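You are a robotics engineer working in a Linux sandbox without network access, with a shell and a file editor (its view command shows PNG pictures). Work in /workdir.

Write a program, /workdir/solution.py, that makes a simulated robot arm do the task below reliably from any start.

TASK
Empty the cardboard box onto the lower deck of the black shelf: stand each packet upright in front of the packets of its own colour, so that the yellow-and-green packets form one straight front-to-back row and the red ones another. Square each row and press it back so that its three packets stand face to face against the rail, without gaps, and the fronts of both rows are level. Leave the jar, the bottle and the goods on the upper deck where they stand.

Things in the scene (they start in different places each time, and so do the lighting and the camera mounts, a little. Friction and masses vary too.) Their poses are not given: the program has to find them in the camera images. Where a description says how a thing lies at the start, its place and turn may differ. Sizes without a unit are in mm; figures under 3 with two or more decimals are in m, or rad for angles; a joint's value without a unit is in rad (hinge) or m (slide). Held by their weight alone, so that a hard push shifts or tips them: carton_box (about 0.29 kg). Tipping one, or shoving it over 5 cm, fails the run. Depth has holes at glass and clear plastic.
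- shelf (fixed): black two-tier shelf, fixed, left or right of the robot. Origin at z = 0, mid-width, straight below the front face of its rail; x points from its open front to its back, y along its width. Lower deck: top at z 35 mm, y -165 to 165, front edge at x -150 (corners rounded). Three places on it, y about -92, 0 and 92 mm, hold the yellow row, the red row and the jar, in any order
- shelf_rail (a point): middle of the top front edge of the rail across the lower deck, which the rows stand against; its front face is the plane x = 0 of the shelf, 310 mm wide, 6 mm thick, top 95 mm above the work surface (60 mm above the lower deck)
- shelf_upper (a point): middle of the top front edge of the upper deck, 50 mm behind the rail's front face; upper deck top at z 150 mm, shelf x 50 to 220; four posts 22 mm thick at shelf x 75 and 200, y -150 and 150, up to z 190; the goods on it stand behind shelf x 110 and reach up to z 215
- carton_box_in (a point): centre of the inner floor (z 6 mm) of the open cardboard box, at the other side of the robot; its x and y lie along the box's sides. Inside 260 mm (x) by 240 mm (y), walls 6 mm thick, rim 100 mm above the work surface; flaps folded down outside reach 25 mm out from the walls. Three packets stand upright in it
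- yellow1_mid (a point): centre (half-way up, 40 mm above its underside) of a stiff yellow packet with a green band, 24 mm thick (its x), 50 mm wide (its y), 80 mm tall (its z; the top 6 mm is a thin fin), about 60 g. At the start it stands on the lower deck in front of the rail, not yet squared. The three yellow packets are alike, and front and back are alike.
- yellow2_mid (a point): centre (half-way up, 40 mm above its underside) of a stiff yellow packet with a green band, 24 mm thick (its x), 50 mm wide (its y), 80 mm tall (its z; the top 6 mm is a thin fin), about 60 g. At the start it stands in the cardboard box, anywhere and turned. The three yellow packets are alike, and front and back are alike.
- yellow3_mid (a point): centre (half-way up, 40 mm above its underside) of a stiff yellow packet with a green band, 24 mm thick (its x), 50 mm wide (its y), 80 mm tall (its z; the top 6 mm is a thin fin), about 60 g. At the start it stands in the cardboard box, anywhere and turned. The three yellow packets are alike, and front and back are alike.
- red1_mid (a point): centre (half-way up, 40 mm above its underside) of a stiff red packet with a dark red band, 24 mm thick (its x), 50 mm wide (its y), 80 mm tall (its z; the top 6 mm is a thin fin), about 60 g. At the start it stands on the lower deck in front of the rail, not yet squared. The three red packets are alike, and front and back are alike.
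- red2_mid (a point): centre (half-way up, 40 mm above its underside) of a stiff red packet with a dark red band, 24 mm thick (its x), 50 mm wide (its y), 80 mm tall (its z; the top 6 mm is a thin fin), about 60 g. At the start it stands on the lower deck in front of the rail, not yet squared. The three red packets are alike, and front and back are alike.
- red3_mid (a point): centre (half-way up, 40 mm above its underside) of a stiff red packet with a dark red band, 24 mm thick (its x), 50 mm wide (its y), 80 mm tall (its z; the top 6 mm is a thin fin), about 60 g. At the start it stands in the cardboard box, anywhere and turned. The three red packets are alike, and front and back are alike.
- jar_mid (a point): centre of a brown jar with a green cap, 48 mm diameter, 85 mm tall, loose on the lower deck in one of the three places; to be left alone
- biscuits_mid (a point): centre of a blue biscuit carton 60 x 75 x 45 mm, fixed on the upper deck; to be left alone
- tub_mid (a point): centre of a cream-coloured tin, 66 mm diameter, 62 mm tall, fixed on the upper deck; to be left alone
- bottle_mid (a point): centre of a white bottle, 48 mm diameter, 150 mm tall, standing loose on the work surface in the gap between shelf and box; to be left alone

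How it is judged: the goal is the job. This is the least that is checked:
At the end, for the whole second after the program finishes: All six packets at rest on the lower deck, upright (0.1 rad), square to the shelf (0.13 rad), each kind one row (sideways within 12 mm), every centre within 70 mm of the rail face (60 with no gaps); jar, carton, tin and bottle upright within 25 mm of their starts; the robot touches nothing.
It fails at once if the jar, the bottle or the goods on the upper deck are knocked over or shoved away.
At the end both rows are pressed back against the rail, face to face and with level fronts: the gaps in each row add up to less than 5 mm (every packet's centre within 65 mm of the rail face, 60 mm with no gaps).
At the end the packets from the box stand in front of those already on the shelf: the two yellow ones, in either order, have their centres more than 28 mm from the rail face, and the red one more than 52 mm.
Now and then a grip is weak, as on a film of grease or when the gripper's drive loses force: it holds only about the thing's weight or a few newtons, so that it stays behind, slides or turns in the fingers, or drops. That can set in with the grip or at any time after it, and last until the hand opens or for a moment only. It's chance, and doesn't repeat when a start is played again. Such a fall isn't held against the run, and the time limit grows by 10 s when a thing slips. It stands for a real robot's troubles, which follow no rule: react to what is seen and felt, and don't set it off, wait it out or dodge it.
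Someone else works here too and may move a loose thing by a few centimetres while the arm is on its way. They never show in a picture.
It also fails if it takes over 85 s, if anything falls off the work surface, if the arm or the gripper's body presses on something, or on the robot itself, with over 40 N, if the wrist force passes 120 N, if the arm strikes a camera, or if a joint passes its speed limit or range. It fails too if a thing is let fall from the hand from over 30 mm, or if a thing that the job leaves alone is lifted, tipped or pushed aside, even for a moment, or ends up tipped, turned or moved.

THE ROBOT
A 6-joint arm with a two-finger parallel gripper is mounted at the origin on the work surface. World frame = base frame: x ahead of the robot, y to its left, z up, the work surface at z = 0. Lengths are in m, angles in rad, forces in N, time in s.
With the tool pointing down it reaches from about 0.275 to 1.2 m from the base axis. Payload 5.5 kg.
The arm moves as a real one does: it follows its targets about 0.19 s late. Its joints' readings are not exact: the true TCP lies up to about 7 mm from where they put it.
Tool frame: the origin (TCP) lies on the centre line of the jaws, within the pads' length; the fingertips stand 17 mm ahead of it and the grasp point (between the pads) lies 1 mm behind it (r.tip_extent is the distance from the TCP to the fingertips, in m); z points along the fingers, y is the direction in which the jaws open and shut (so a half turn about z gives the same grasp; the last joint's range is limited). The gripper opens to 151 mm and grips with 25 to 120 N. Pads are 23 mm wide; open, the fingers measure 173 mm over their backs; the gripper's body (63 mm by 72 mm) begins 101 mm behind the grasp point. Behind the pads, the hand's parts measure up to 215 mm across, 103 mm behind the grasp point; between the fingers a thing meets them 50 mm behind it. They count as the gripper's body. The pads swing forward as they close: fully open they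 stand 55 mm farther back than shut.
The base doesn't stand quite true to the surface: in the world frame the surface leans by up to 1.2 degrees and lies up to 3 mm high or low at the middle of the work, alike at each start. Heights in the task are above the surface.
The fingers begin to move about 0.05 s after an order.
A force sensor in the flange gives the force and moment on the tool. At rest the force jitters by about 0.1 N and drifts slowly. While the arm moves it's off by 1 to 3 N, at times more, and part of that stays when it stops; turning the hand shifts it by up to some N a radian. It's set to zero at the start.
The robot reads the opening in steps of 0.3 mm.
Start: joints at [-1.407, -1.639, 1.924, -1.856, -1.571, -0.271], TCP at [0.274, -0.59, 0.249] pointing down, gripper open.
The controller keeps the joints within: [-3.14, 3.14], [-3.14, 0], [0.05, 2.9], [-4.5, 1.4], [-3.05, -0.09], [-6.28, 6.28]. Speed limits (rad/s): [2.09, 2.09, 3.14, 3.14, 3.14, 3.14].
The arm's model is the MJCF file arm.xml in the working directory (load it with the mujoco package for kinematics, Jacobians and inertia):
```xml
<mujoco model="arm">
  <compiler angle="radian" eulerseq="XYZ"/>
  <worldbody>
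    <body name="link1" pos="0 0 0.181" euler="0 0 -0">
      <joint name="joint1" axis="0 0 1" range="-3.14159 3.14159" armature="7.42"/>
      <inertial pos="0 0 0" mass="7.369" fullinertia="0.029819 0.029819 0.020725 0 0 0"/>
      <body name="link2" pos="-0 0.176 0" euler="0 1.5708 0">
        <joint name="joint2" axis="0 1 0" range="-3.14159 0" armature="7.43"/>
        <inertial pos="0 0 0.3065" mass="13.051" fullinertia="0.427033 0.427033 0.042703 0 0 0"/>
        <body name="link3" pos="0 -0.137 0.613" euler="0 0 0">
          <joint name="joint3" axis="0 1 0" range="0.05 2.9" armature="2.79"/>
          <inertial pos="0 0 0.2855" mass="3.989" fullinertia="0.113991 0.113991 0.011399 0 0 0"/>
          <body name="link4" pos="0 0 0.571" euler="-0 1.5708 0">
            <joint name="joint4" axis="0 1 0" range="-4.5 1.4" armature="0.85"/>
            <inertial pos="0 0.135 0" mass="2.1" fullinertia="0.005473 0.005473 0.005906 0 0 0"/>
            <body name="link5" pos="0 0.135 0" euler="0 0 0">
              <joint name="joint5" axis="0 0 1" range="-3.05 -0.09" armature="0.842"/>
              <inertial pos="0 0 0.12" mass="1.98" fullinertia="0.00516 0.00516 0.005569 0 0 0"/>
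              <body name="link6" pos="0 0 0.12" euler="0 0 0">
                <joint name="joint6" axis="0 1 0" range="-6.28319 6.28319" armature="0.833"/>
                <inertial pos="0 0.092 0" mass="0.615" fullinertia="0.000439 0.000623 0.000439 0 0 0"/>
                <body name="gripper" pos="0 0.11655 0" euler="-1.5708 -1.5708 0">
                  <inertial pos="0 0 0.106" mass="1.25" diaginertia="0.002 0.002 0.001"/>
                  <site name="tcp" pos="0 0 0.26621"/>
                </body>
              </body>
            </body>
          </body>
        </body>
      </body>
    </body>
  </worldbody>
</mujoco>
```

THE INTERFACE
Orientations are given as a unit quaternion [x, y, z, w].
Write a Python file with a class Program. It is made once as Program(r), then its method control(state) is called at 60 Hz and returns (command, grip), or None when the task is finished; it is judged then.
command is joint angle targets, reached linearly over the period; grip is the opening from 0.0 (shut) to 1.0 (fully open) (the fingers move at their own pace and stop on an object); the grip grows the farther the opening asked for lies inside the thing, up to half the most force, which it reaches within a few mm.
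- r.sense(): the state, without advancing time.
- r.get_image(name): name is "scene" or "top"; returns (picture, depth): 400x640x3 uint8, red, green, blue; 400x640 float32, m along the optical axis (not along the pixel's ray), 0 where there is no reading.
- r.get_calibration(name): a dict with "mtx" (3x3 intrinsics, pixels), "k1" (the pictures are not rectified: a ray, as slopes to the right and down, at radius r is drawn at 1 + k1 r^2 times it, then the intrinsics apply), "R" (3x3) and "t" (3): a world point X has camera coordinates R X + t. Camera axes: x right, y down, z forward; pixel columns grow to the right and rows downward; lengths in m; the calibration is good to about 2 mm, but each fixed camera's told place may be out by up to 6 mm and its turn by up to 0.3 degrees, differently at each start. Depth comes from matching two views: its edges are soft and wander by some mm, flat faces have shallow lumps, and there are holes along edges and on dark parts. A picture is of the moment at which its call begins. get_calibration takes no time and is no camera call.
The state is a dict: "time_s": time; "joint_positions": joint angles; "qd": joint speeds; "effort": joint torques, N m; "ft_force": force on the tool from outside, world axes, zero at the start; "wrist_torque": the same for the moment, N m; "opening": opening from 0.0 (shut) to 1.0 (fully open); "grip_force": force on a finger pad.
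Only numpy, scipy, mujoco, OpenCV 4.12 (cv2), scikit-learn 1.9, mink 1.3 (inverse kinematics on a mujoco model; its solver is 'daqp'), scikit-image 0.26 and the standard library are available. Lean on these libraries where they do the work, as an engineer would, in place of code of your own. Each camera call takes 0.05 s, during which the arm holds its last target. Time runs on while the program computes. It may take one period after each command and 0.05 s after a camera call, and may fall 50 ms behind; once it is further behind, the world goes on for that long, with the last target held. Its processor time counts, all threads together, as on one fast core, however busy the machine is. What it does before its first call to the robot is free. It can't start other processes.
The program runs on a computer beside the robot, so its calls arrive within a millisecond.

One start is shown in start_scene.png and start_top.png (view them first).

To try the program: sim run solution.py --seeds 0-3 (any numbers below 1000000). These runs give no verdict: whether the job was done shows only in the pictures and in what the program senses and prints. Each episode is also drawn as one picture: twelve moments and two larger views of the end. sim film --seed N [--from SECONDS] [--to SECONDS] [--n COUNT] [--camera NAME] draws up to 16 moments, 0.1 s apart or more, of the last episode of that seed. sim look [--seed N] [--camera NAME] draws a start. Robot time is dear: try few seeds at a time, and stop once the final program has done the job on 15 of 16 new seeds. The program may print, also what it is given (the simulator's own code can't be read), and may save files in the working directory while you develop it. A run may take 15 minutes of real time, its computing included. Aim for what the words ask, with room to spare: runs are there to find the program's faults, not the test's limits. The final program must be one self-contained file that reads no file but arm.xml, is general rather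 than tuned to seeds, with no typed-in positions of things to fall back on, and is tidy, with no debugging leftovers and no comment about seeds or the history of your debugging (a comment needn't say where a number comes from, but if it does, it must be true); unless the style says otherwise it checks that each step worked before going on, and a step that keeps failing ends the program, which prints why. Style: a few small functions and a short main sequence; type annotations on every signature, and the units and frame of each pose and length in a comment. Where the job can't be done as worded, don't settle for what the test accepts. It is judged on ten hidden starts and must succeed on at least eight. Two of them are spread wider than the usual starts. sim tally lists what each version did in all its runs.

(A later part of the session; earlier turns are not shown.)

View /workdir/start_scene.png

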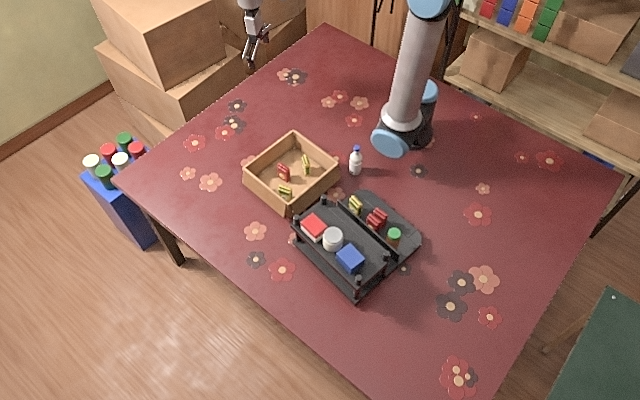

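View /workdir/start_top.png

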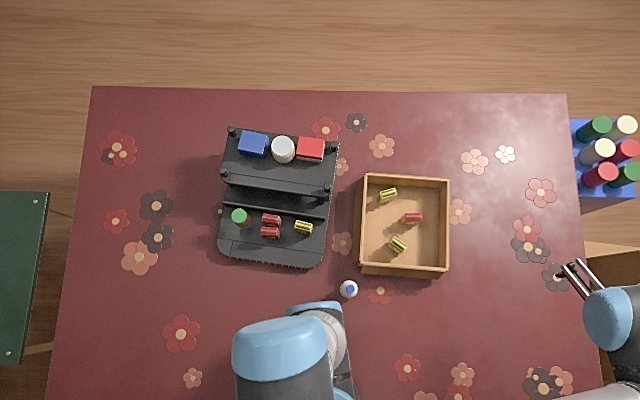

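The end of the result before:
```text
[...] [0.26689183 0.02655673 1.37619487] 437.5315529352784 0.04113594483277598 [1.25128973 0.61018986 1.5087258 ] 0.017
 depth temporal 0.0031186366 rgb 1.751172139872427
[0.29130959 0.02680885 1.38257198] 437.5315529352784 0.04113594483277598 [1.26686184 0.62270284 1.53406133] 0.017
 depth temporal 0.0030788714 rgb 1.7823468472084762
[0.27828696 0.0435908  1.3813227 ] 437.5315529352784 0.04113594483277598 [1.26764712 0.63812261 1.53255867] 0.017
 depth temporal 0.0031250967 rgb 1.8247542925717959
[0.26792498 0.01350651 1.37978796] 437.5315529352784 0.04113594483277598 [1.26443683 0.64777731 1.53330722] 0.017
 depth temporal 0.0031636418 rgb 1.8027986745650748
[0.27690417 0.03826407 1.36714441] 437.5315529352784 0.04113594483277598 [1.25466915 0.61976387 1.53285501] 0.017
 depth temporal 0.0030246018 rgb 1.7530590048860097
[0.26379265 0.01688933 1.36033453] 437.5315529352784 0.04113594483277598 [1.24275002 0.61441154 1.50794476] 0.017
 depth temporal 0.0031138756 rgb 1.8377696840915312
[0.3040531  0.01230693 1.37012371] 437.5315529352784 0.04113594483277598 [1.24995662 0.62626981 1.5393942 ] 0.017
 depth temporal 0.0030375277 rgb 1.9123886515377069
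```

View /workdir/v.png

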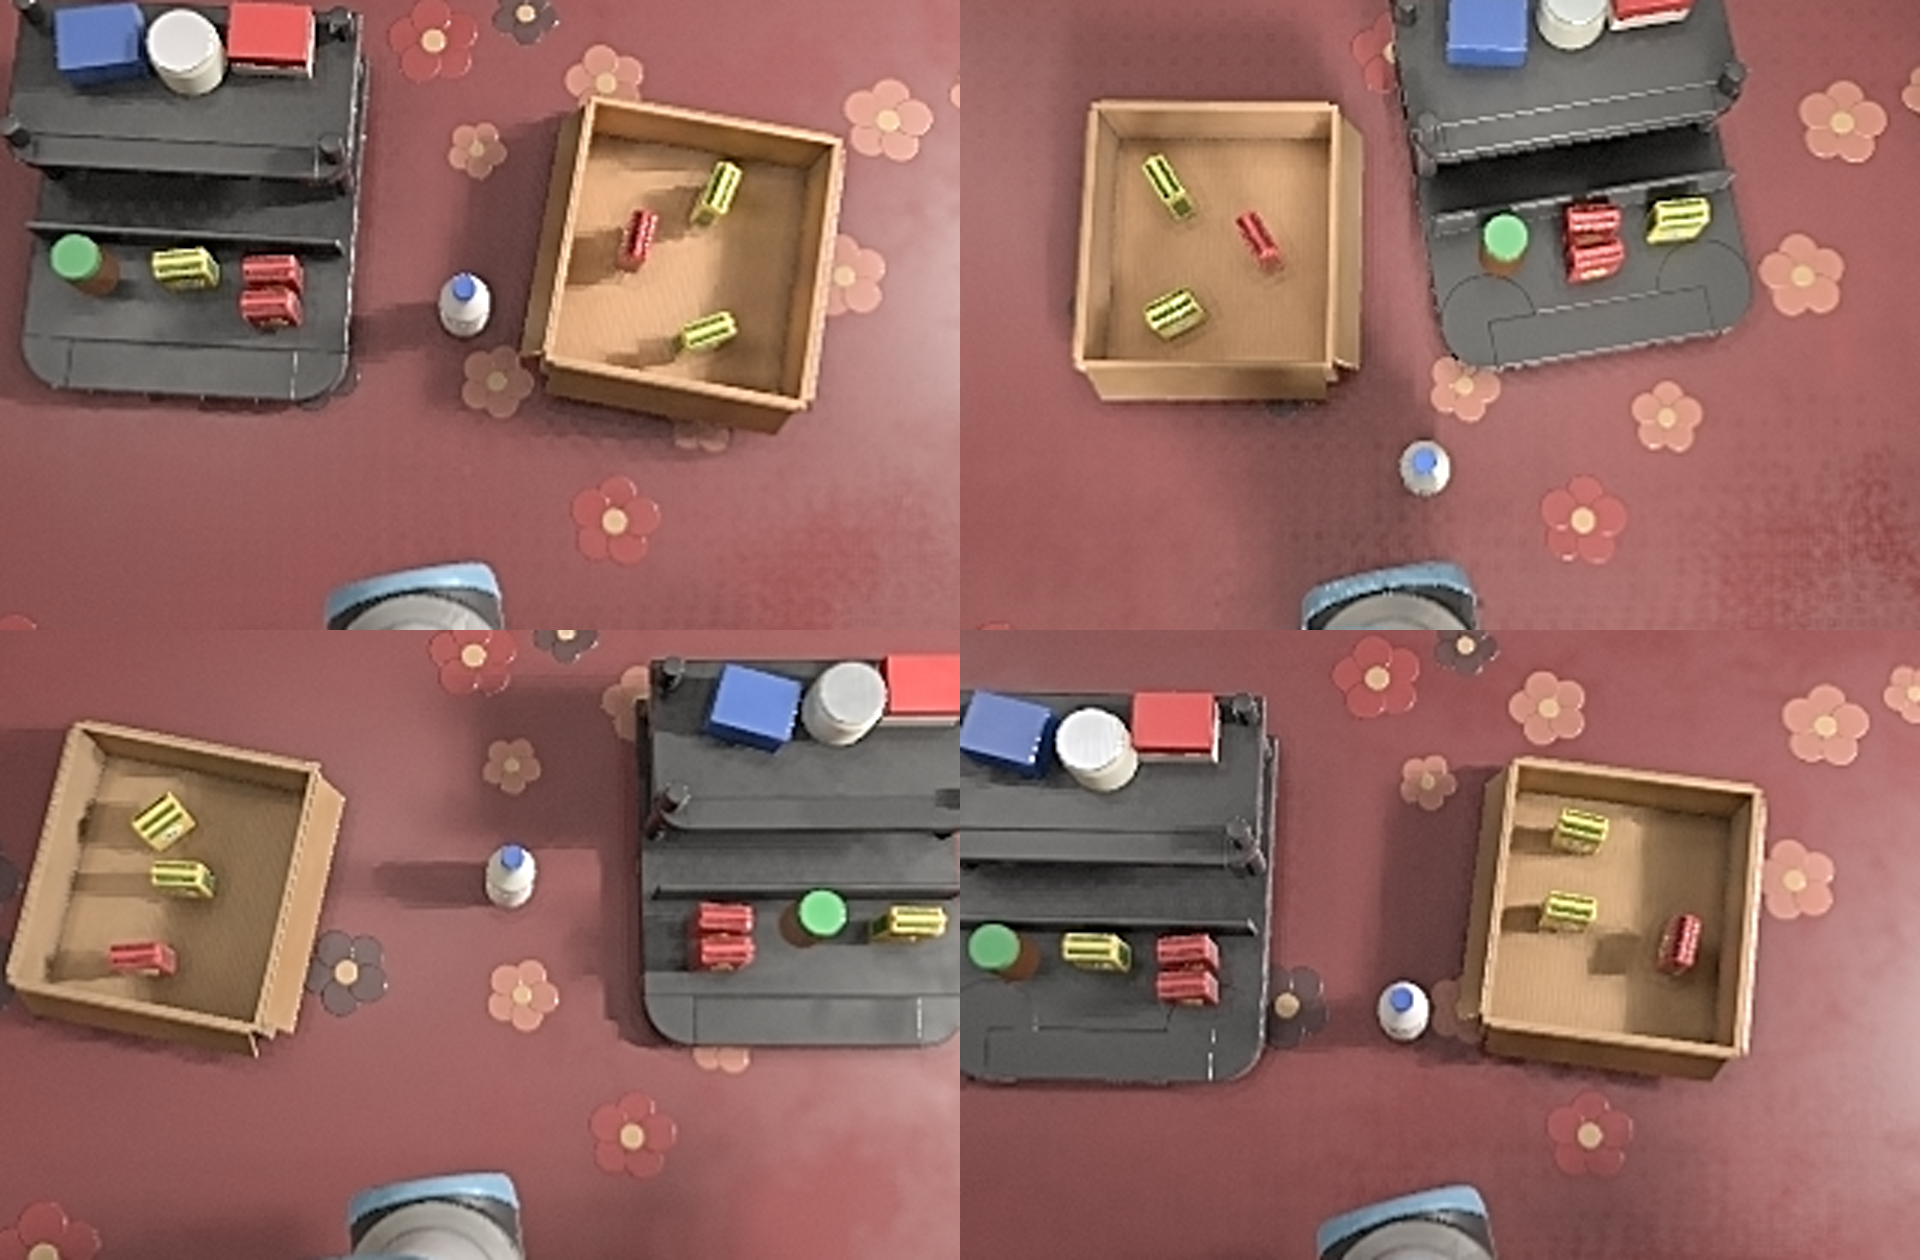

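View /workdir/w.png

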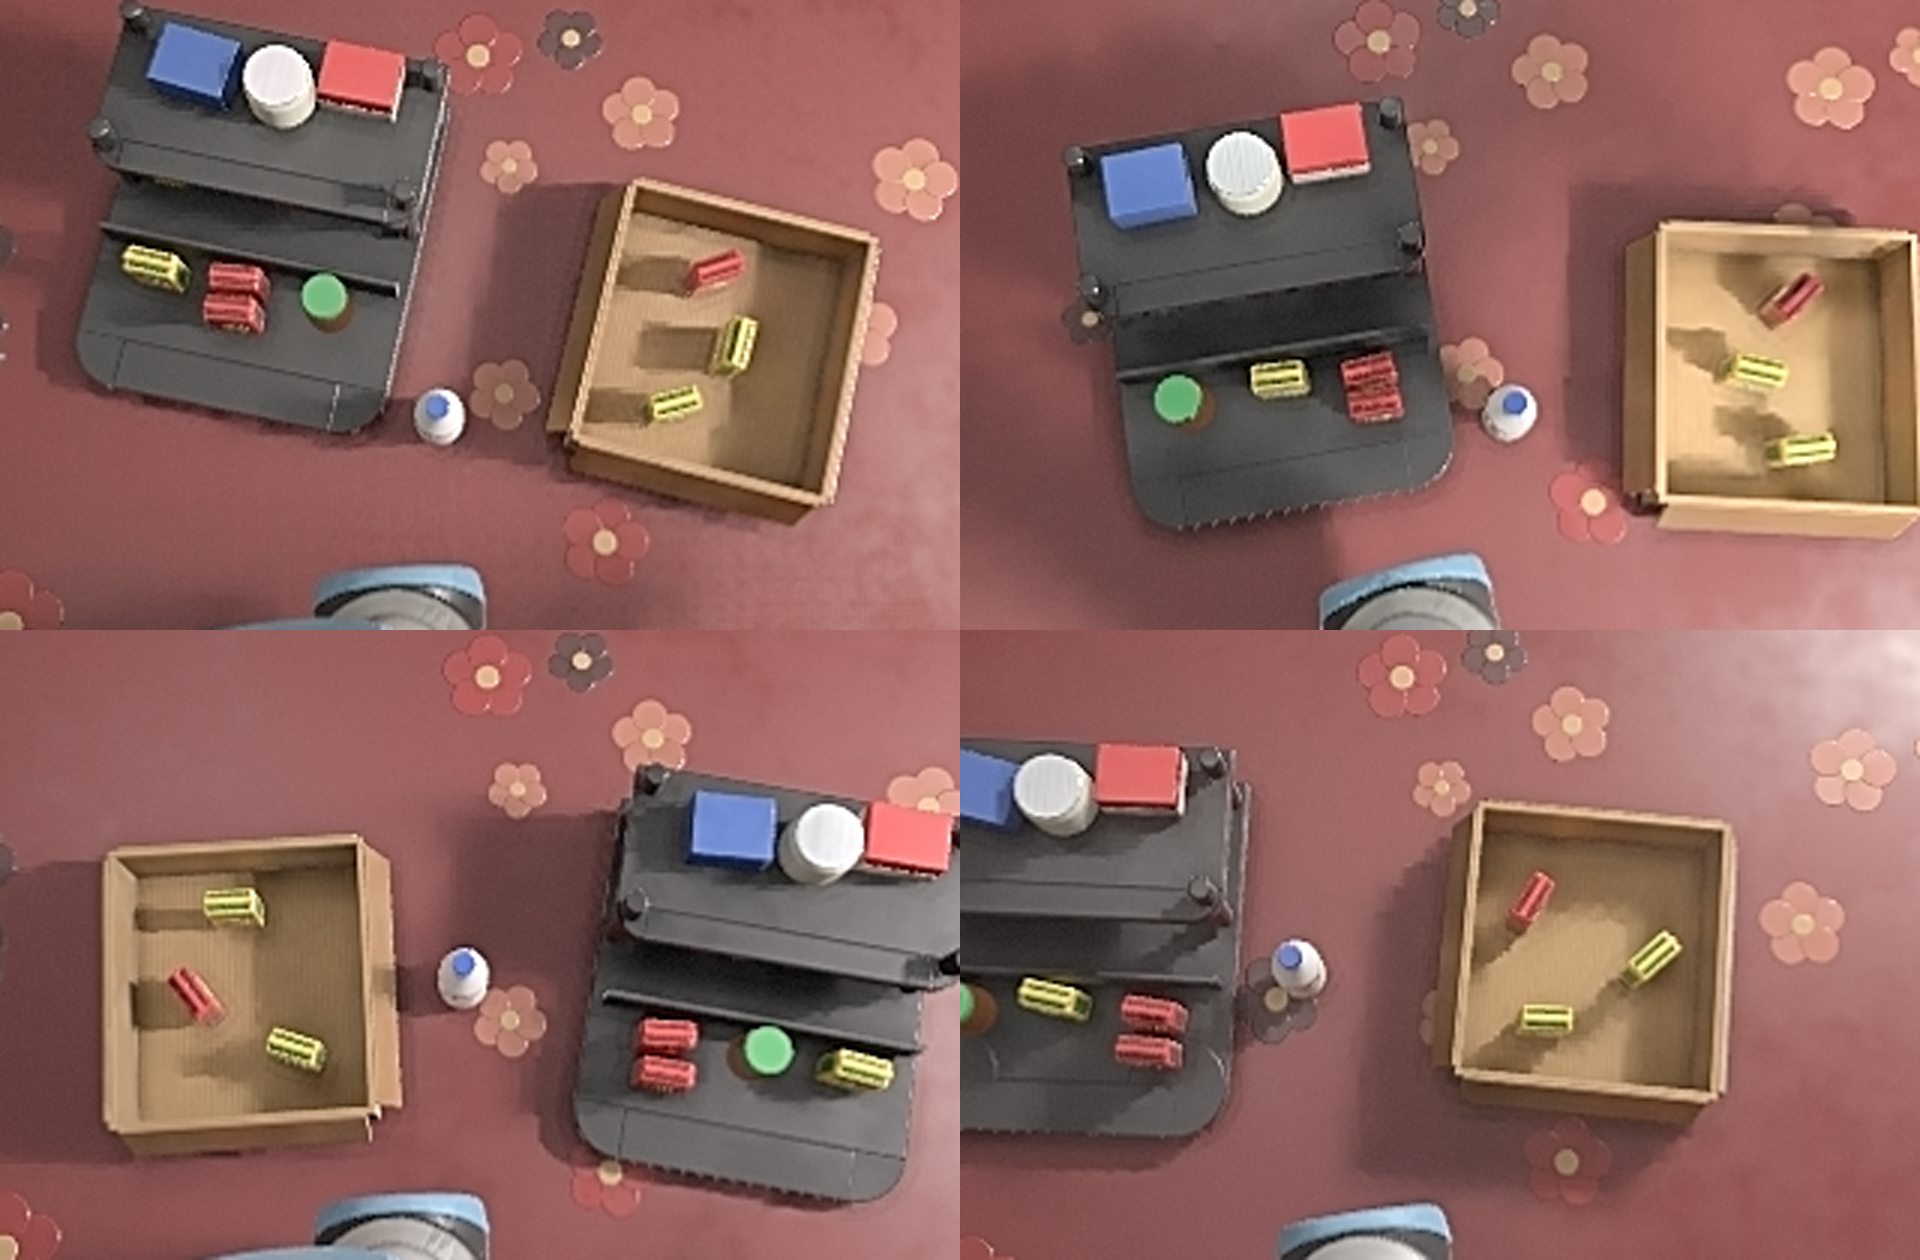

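```bash
cd /workdir; cat > ex1.py <<'E'
import numpy as np, pickle, mujoco, mink
from scipy.spatial.transform import Rotation as Rot, Slerp
def down(yaw): return Rot.from_euler('z',yaw).as_matrix()@np.diag([1.,-1,-1])
class Program:
    def __init__(s, r):
        s.r=r; s.m=mujoco.MjModel.from_xml_path('arm.xml'); s.c=mink.Configuration(s.m)
        s.t=mink.FrameTask('tcp','site',1,.5); s.st=r.sense(); s.q=s.st['joint_positions'].copy(); s.g=1.
        s.p,s.R=s.fk(s.q); print(s.p,s.R); s.log=[]; s.pics={}; s.gen=s.main()
    def fk(s,q):
        s.c.update(q); T=s.c.get_transform_frame_to_world('tcp','site'); return T.translation().copy(),T.rotation().as_matrix()
    def set(s,p,R):
        s.c.update(s.q); s.t.set_target(mink.SE3.from_rotation_and_translation(mink.SO3.from_matrix(R),p))
        for _ in range(2): s.c.integrate_inplace(mink.solve_ik(s.c,[s.t],1,'daqp',1e-8),1)
        s.q=s.c.q.copy(); s.p=np.array(p);s.R=R
    def move(s,p,R,T):
        p0=s.p; sl=Slerp([0,1],Rot.from_matrix([s.R,R])); n=int(T*60)
        for i in range(1,n+1):
            u=i/n;u=u**3*(10-15*u+6*u*u); s.set(p0+(np.array(p)-p0)*u,sl(min(u,1)).as_matrix()); yield
    def wait(s,T):
        for _ in range(int(T*60)): yield
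    def pic(s,k):
        s.pics[k]={n:s.r.get_image(n) for n in('top','scene')}; s.pics[k]['st']=s.r.sense(); s.pics[k]['pose']=s.fk(s.st['joint_positions'])
    def main(s):
        s.pic('bg')
        yield from s.move([.33,-.3,.3],down(0),1.3); yield from s.wait(.4); s.pic('park')
        Rh=Rot.from_euler('y',-np.pi/2).as_matrix()@down(0)
        Rh=Rot.from_euler('z',.9).as_matrix()@Rh
        yield from s.move([.55,-.3,.55],down(0.5),1.3)
        yield from s.move([.45,.08,.9],Rh,2.5); yield from s.wait(.4)
        for g in (1,.6,.45,.33,.15,0):
            s.g=g; yield from s.wait(.8); s.pic(f'h{g}')
        s.g=.33
        yield from s.move(s.p,Rh@Rot.from_euler('z',np.pi/2).as_matrix(),1.2); yield from s.wait(.4); s.pic('side')
        yield from s.move(s.p,Rh,1.2)
        yield from s.move([.55,-.3,.55],down(0.5),2.5)
        s.g=.5
        yield from s.move([.57,-.22,.16],down(0),1.3); yield from s.wait(.4); s.pic('box')
        yield from s.move([.57,-.22,.24],down(0),.6)
        yield from s.move([.55,.2,.24],down(0),1.2)
        yield from s.move([.55,.2,.16],down(0),.6); yield from s.wait(.4); s.pic('shelf')
        yield from s.move([.55,.2,.24],down(0),.6)
        yield from s.move([.33,0,.24],down(0),1.2); yield from s.wait(.4); s.pic('park0')
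        s.g=0
        yield from s.move([.33,-.25,.24],down(0),1.2)
        yield from s.move([.33,-.25,.04],down(0),1.2); yield from s.wait(.4)
        f0=s.st['ft_force'].copy()
        while s.st['ft_force'][2]-f0[2]<4 and s.p[2]>-.005:
            s.set(s.p-[0,0,.015/60],s.R); yield
        print('touch',s.st['time_s'],s.p,s.fk(s.st['joint_positions'])[0])
        yield from s.wait(.5)
        yield from s.move(s.p+[0,0,.03],s.R,.6); yield from s.wait(.4)
        pickle.dump(dict(log=s.log,pics=s.pics,cal={n:s.r.get_calibration(n) for n in('top','scene')}),open('data/ex1.pkl','wb'))
    def control(s,st):
        s.st=st
        try: next(s.gen)
        except StopIteration: return None
        s.log.append((st,s.q.copy(),s.p.copy(),s.fk(st['joint_positions'])[0],s.g))
        return s.q,s.g
E
sim run ex1.py --seeds 0-0; ls pics
cat > v3.py <<'E'
import pickle,cv2,numpy as np
d=pickle.load(open('data/ex1.pkl','rb'));P=d['pics']
t=[cv2.resize(P[k]['top'][0][60:400,60:400,::-1],None,fx=1.5,fy=1.5,interpolation=cv2.INTER_CUBIC) for k in P if k[0]=='h' or k in('side','bg')]
cv2.imwrite('v.png',np.vstack([np.hstack(t[:4]),np.hstack(t[4:])]))
cv2.imwrite('w.png',np.vstack([np.hstack([P[k][n][0][:,:,::-1] for n in('top','scene')]) for k in('park','box','shelf','park0')]))
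for k in P: print(k,P[k]['st']['opening'],P[k]['st']['ft_force'])
E
python v3.py
```

View /workdir/v.png

View /workdir/w.png

```text
seed 0: stopped at 28.42 s: the force at the wrist passed 120 N (28.42 s)
  peaks (forces smoothed over 0.04 s; joint_speed as a share of its limit): {'wrist_N': 120.57, 'joint_speed': 0.74}
  printed:
    [ 0.27378111 -0.58952189  0.24899271] [[ 4.21254864e-01 -9.06942302e-01 -1.31247752e-05]
     [-9.06942302e-01 -4.21254864e-01  3.18514460e-05]
     [-3.44162991e-05 -1.51416270e-06 -9.99999999e-01]]
    touch 28.2667 [ 0.33   -0.25    0.0165] [ 0.33001313 -0.25009779  0.01924858]
seed 0 drawn, picture: /workdir/pics/film_9_0.png
1 run
film_9_0.png
look_1.png
Traceback (most recent call last):
  File "/workdir/v3.py", line 2, in <module>
    d=pickle.load(open('data/ex1.pkl','rb'));P=d['pics']
                  ~~~~^^^^^^^^^^^^^^^^^^^^^
FileNotFoundError: [Errno 2] No such file or directory: 'data/ex1.pkl'
```

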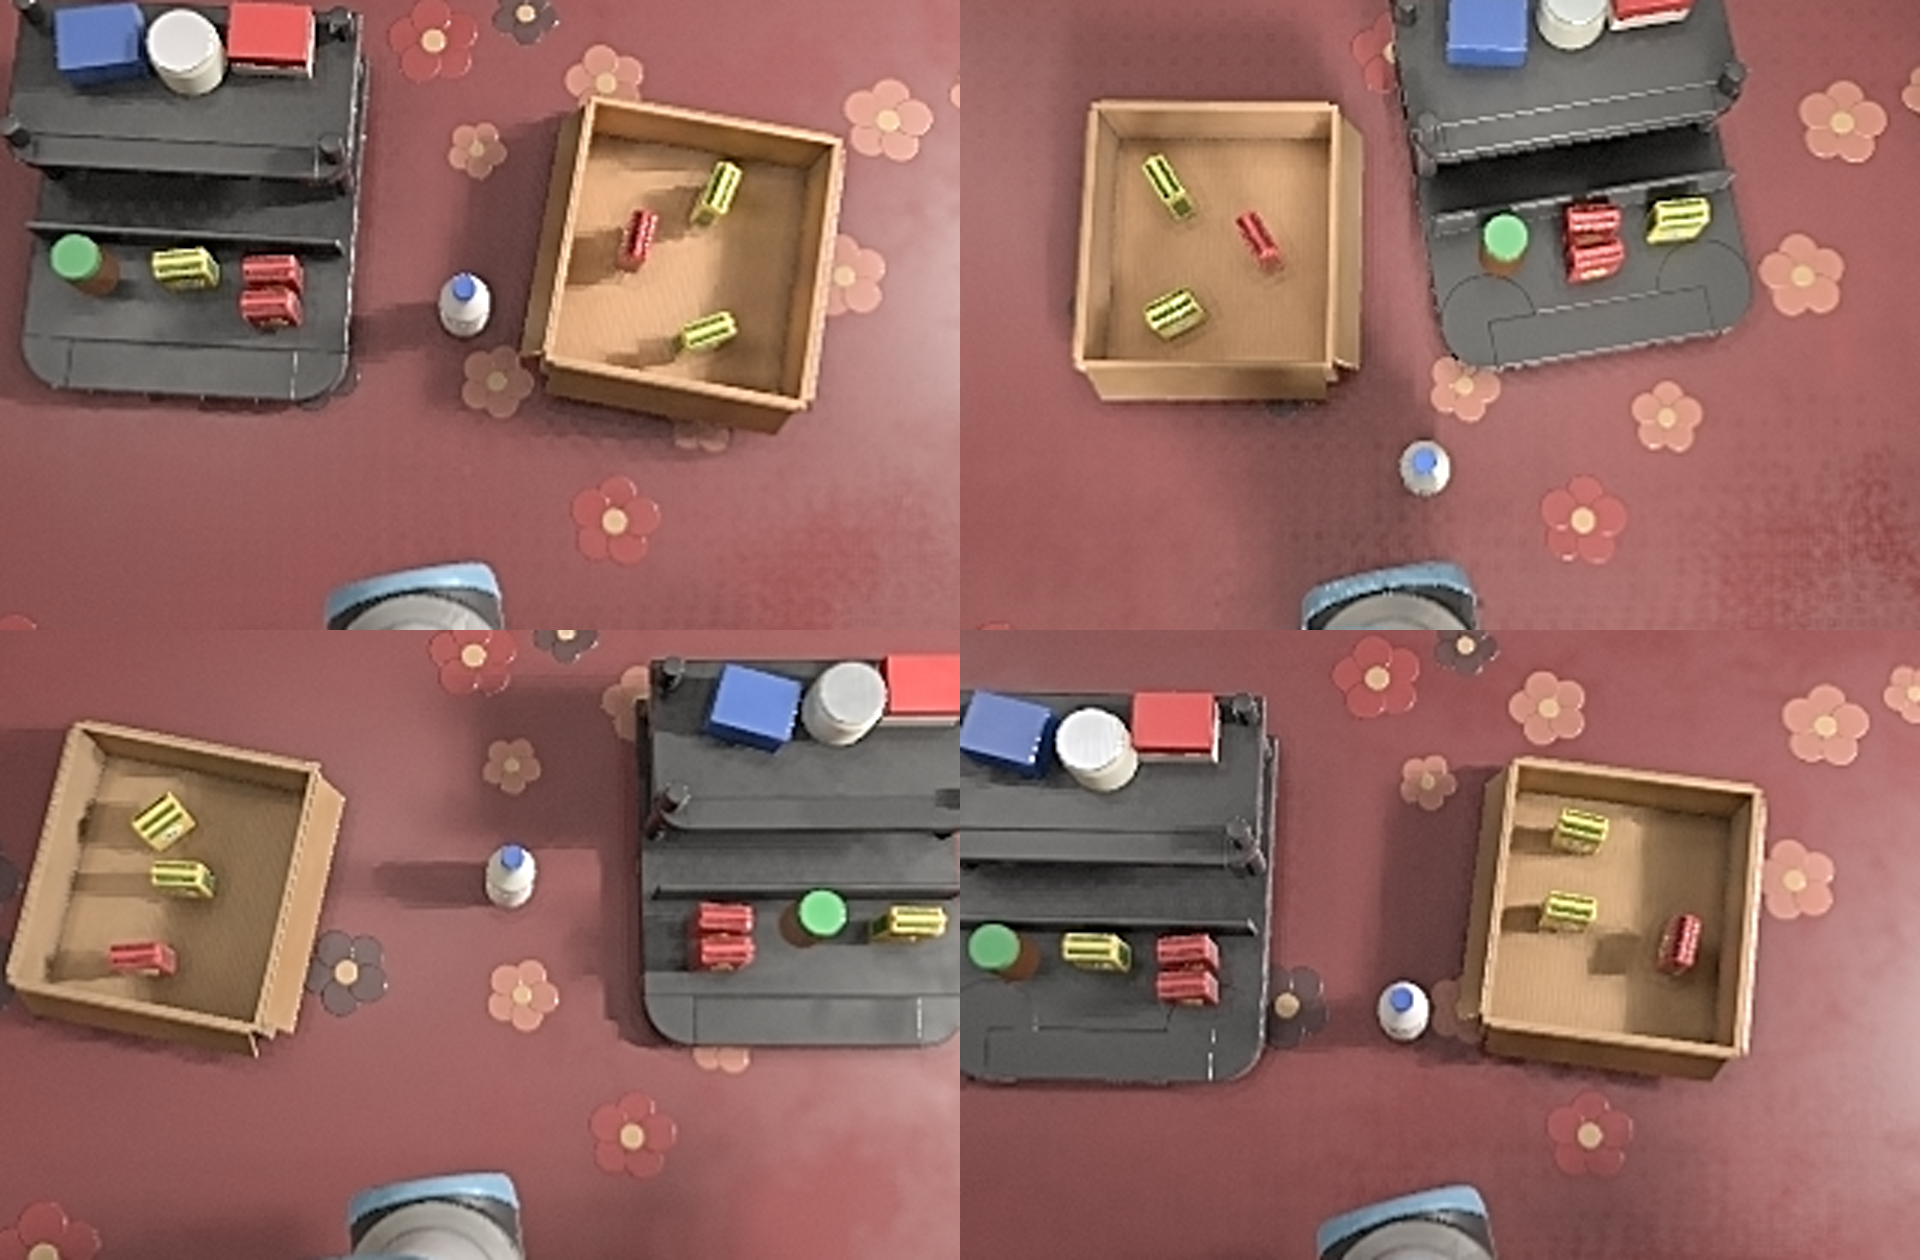

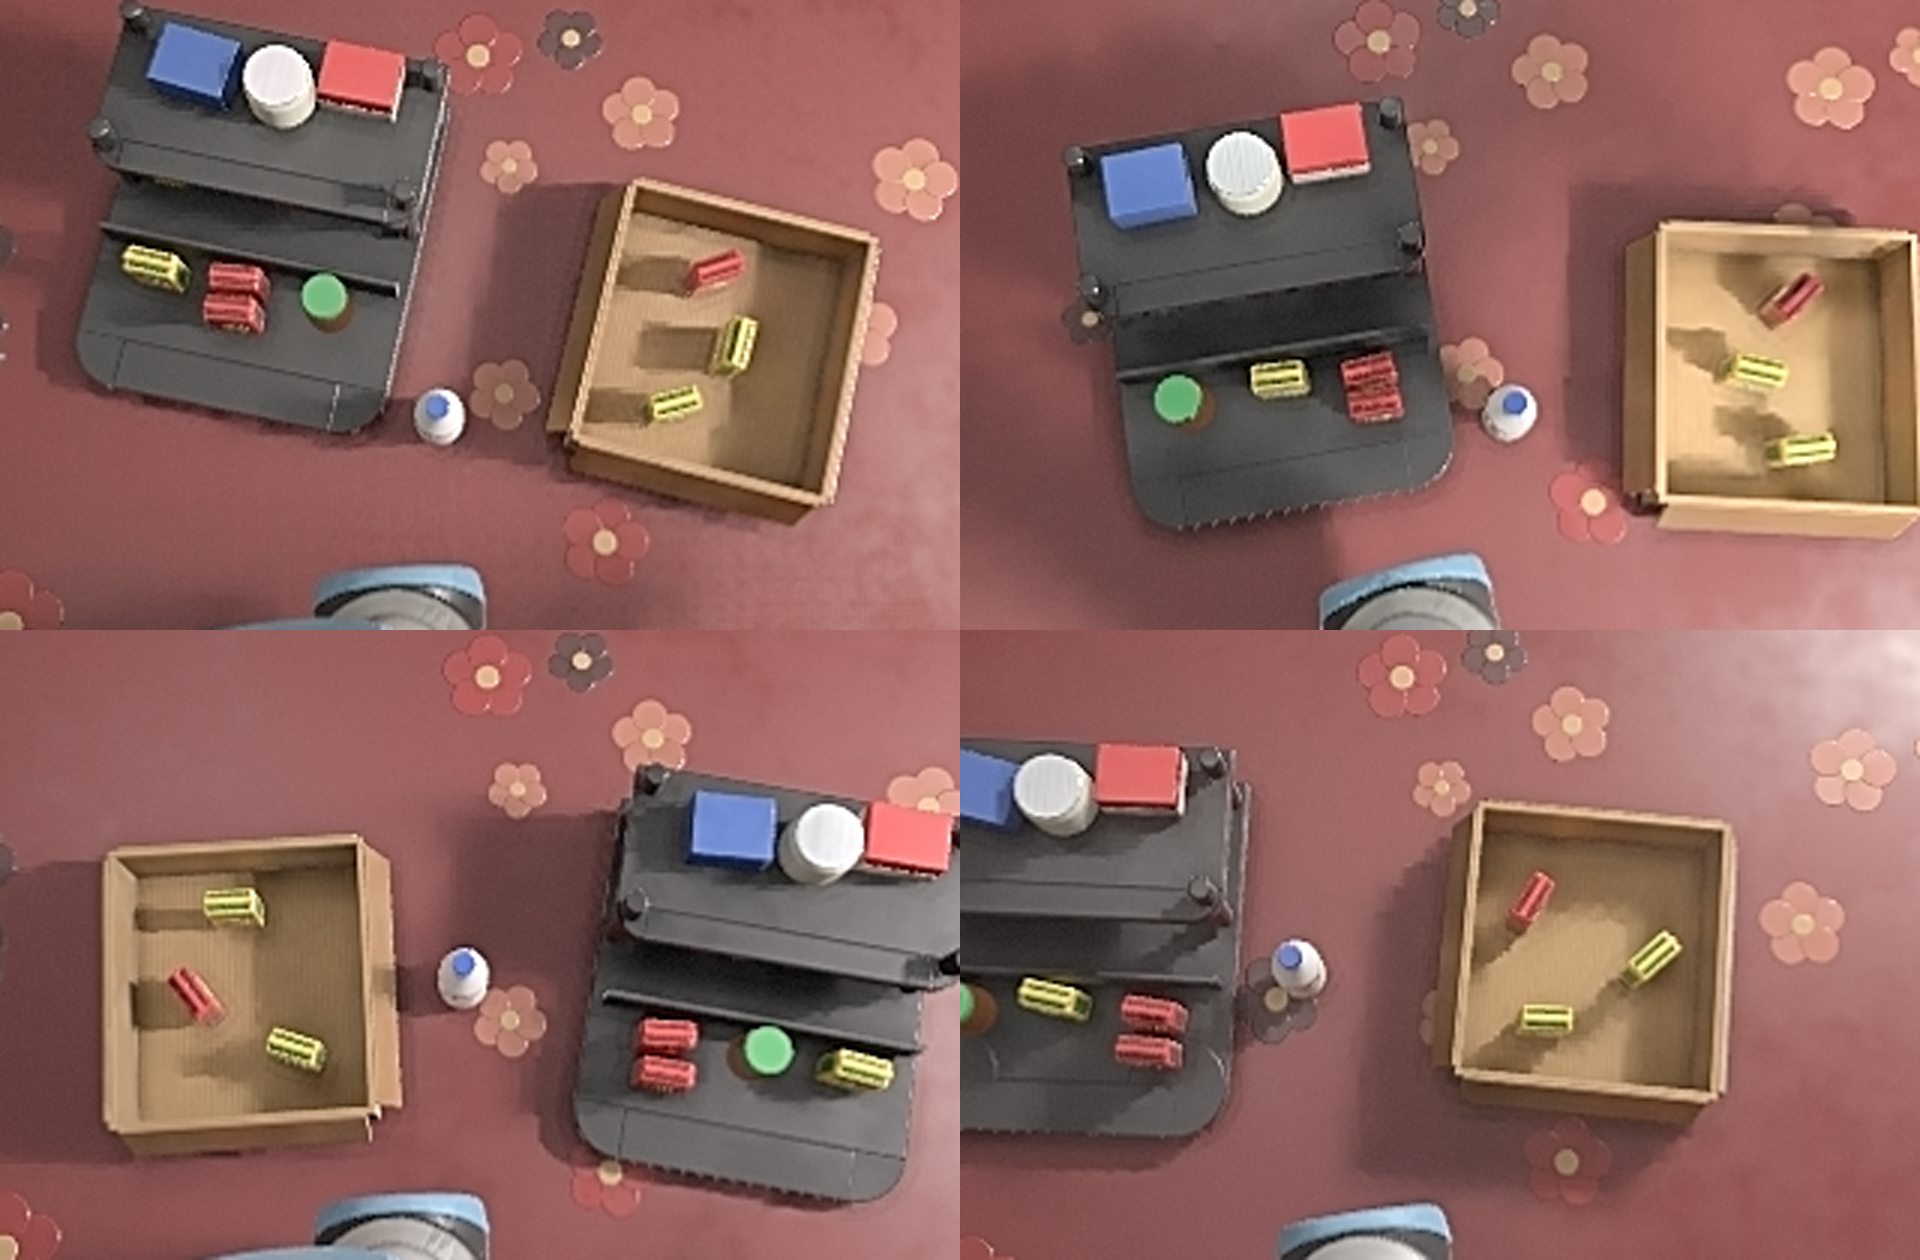

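```bash
cd /workdir; python - <<'E'
s=open('ex1.py').read()
a=s.index("        yield from s.move([.33,-.25,.04]"); b=s.index("    def control")
s=s[:a]+'''        yield from s.move([.33,-.25,.023],down(0),1.5); yield from s.wait(.5)
        s.pic('low'); s.save(); yield from s.wait(.2)
        for v in (.004,.008):
            f0=s.st['ft_force'].copy()
            while s.st['ft_force'][2]-f0[2]<2 and s.p[2]>-.005:
                s.set(s.p-[0,0,v/60],s.R); yield
            print('touch',s.st['time_s'],s.p,s.fk(s.st['joint_positions'])[0])
            s.set(s.fk(s.st['joint_positions'])[0]+[0,0,.002],s.R)
            yield from s.wait(.8)
            s.save()
    def save(s):
        pickle.dump(dict(log=s.log,pics=s.pics,cal={n:s.r.get_calibration(n) for n in('top','scene')}),open('data/ex1.pkl','wb'))
'''+s[b:]
open('ex1.py','w').write(s)
E
sim run ex1.py --seeds 0-0; python v3.py
```

View /workdir/v.png

View /workdir/w.png

View /workdir/pics/film_9_0.png

```text
seed 0: ran (32.02 s, 0.23 s of it while the program computed)
  peaks (forces smoothed over 0.04 s; joint_speed as a share of its limit): {'wrist_N': 20.91, 'joint_speed': 0.74}
  printed:
    [ 0.27378111 -0.58952189  0.24899271] [[ 4.21254864e-01 -9.06942302e-01 -1.31247752e-05]
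     [-9.06942302e-01 -4.21254864e-01  3.18514460e-05]
     [-3.44162991e-05 -1.51416270e-06 -9.99999999e-01]]
    touch 28.5583 [ 0.33       -0.25        0.01873333] [ 0.32999947 -0.25001631  0.01946296]
    touch 29.8583 [ 0.32999947 -0.25001631  0.01799629] [ 0.33001087 -0.25006821  0.01944789]
seed 0 drawn, picture: /workdir/pics/film_10_0.png
1 run
bg 0.9992307692307694 [-0.01288907 -0.16569866  0.02381954]
park 0.9992307692307694 [-6.22404941 -2.30035418 -0.54543481]
h1 0.9992307692307694 [-3.6965553  -3.08474829 -5.23858404]
h0.6 0.6000000000000001 [-3.7538348  -3.24187715 -5.39708537]
h0.45 0.45000000000000007 [-3.55394959 -3.44284127 -5.14471202]
h0.33 0.33 [-3.67981758 -3.48690974 -5.06004496]
h0.15 0.15000000000000002 [-3.34440562 -3.34064363 -4.83279092]
h0 0.0 [-3.77450502 -3.27903026 -5.22011351]
side 0.33 [-4.74626994 -2.73043517  4.38002217]
box 0.5007692307692309 [-6.42120284 -2.60177848  0.24973662]
shelf 0.5007692307692309 [-6.32860813 -2.23793     0.07512727]
park0 0.5007692307692309 [-6.49488854 -2.47990146 -0.20651045]
low 0.0 [-6.70928371 -2.86421621  0.04625122]
```

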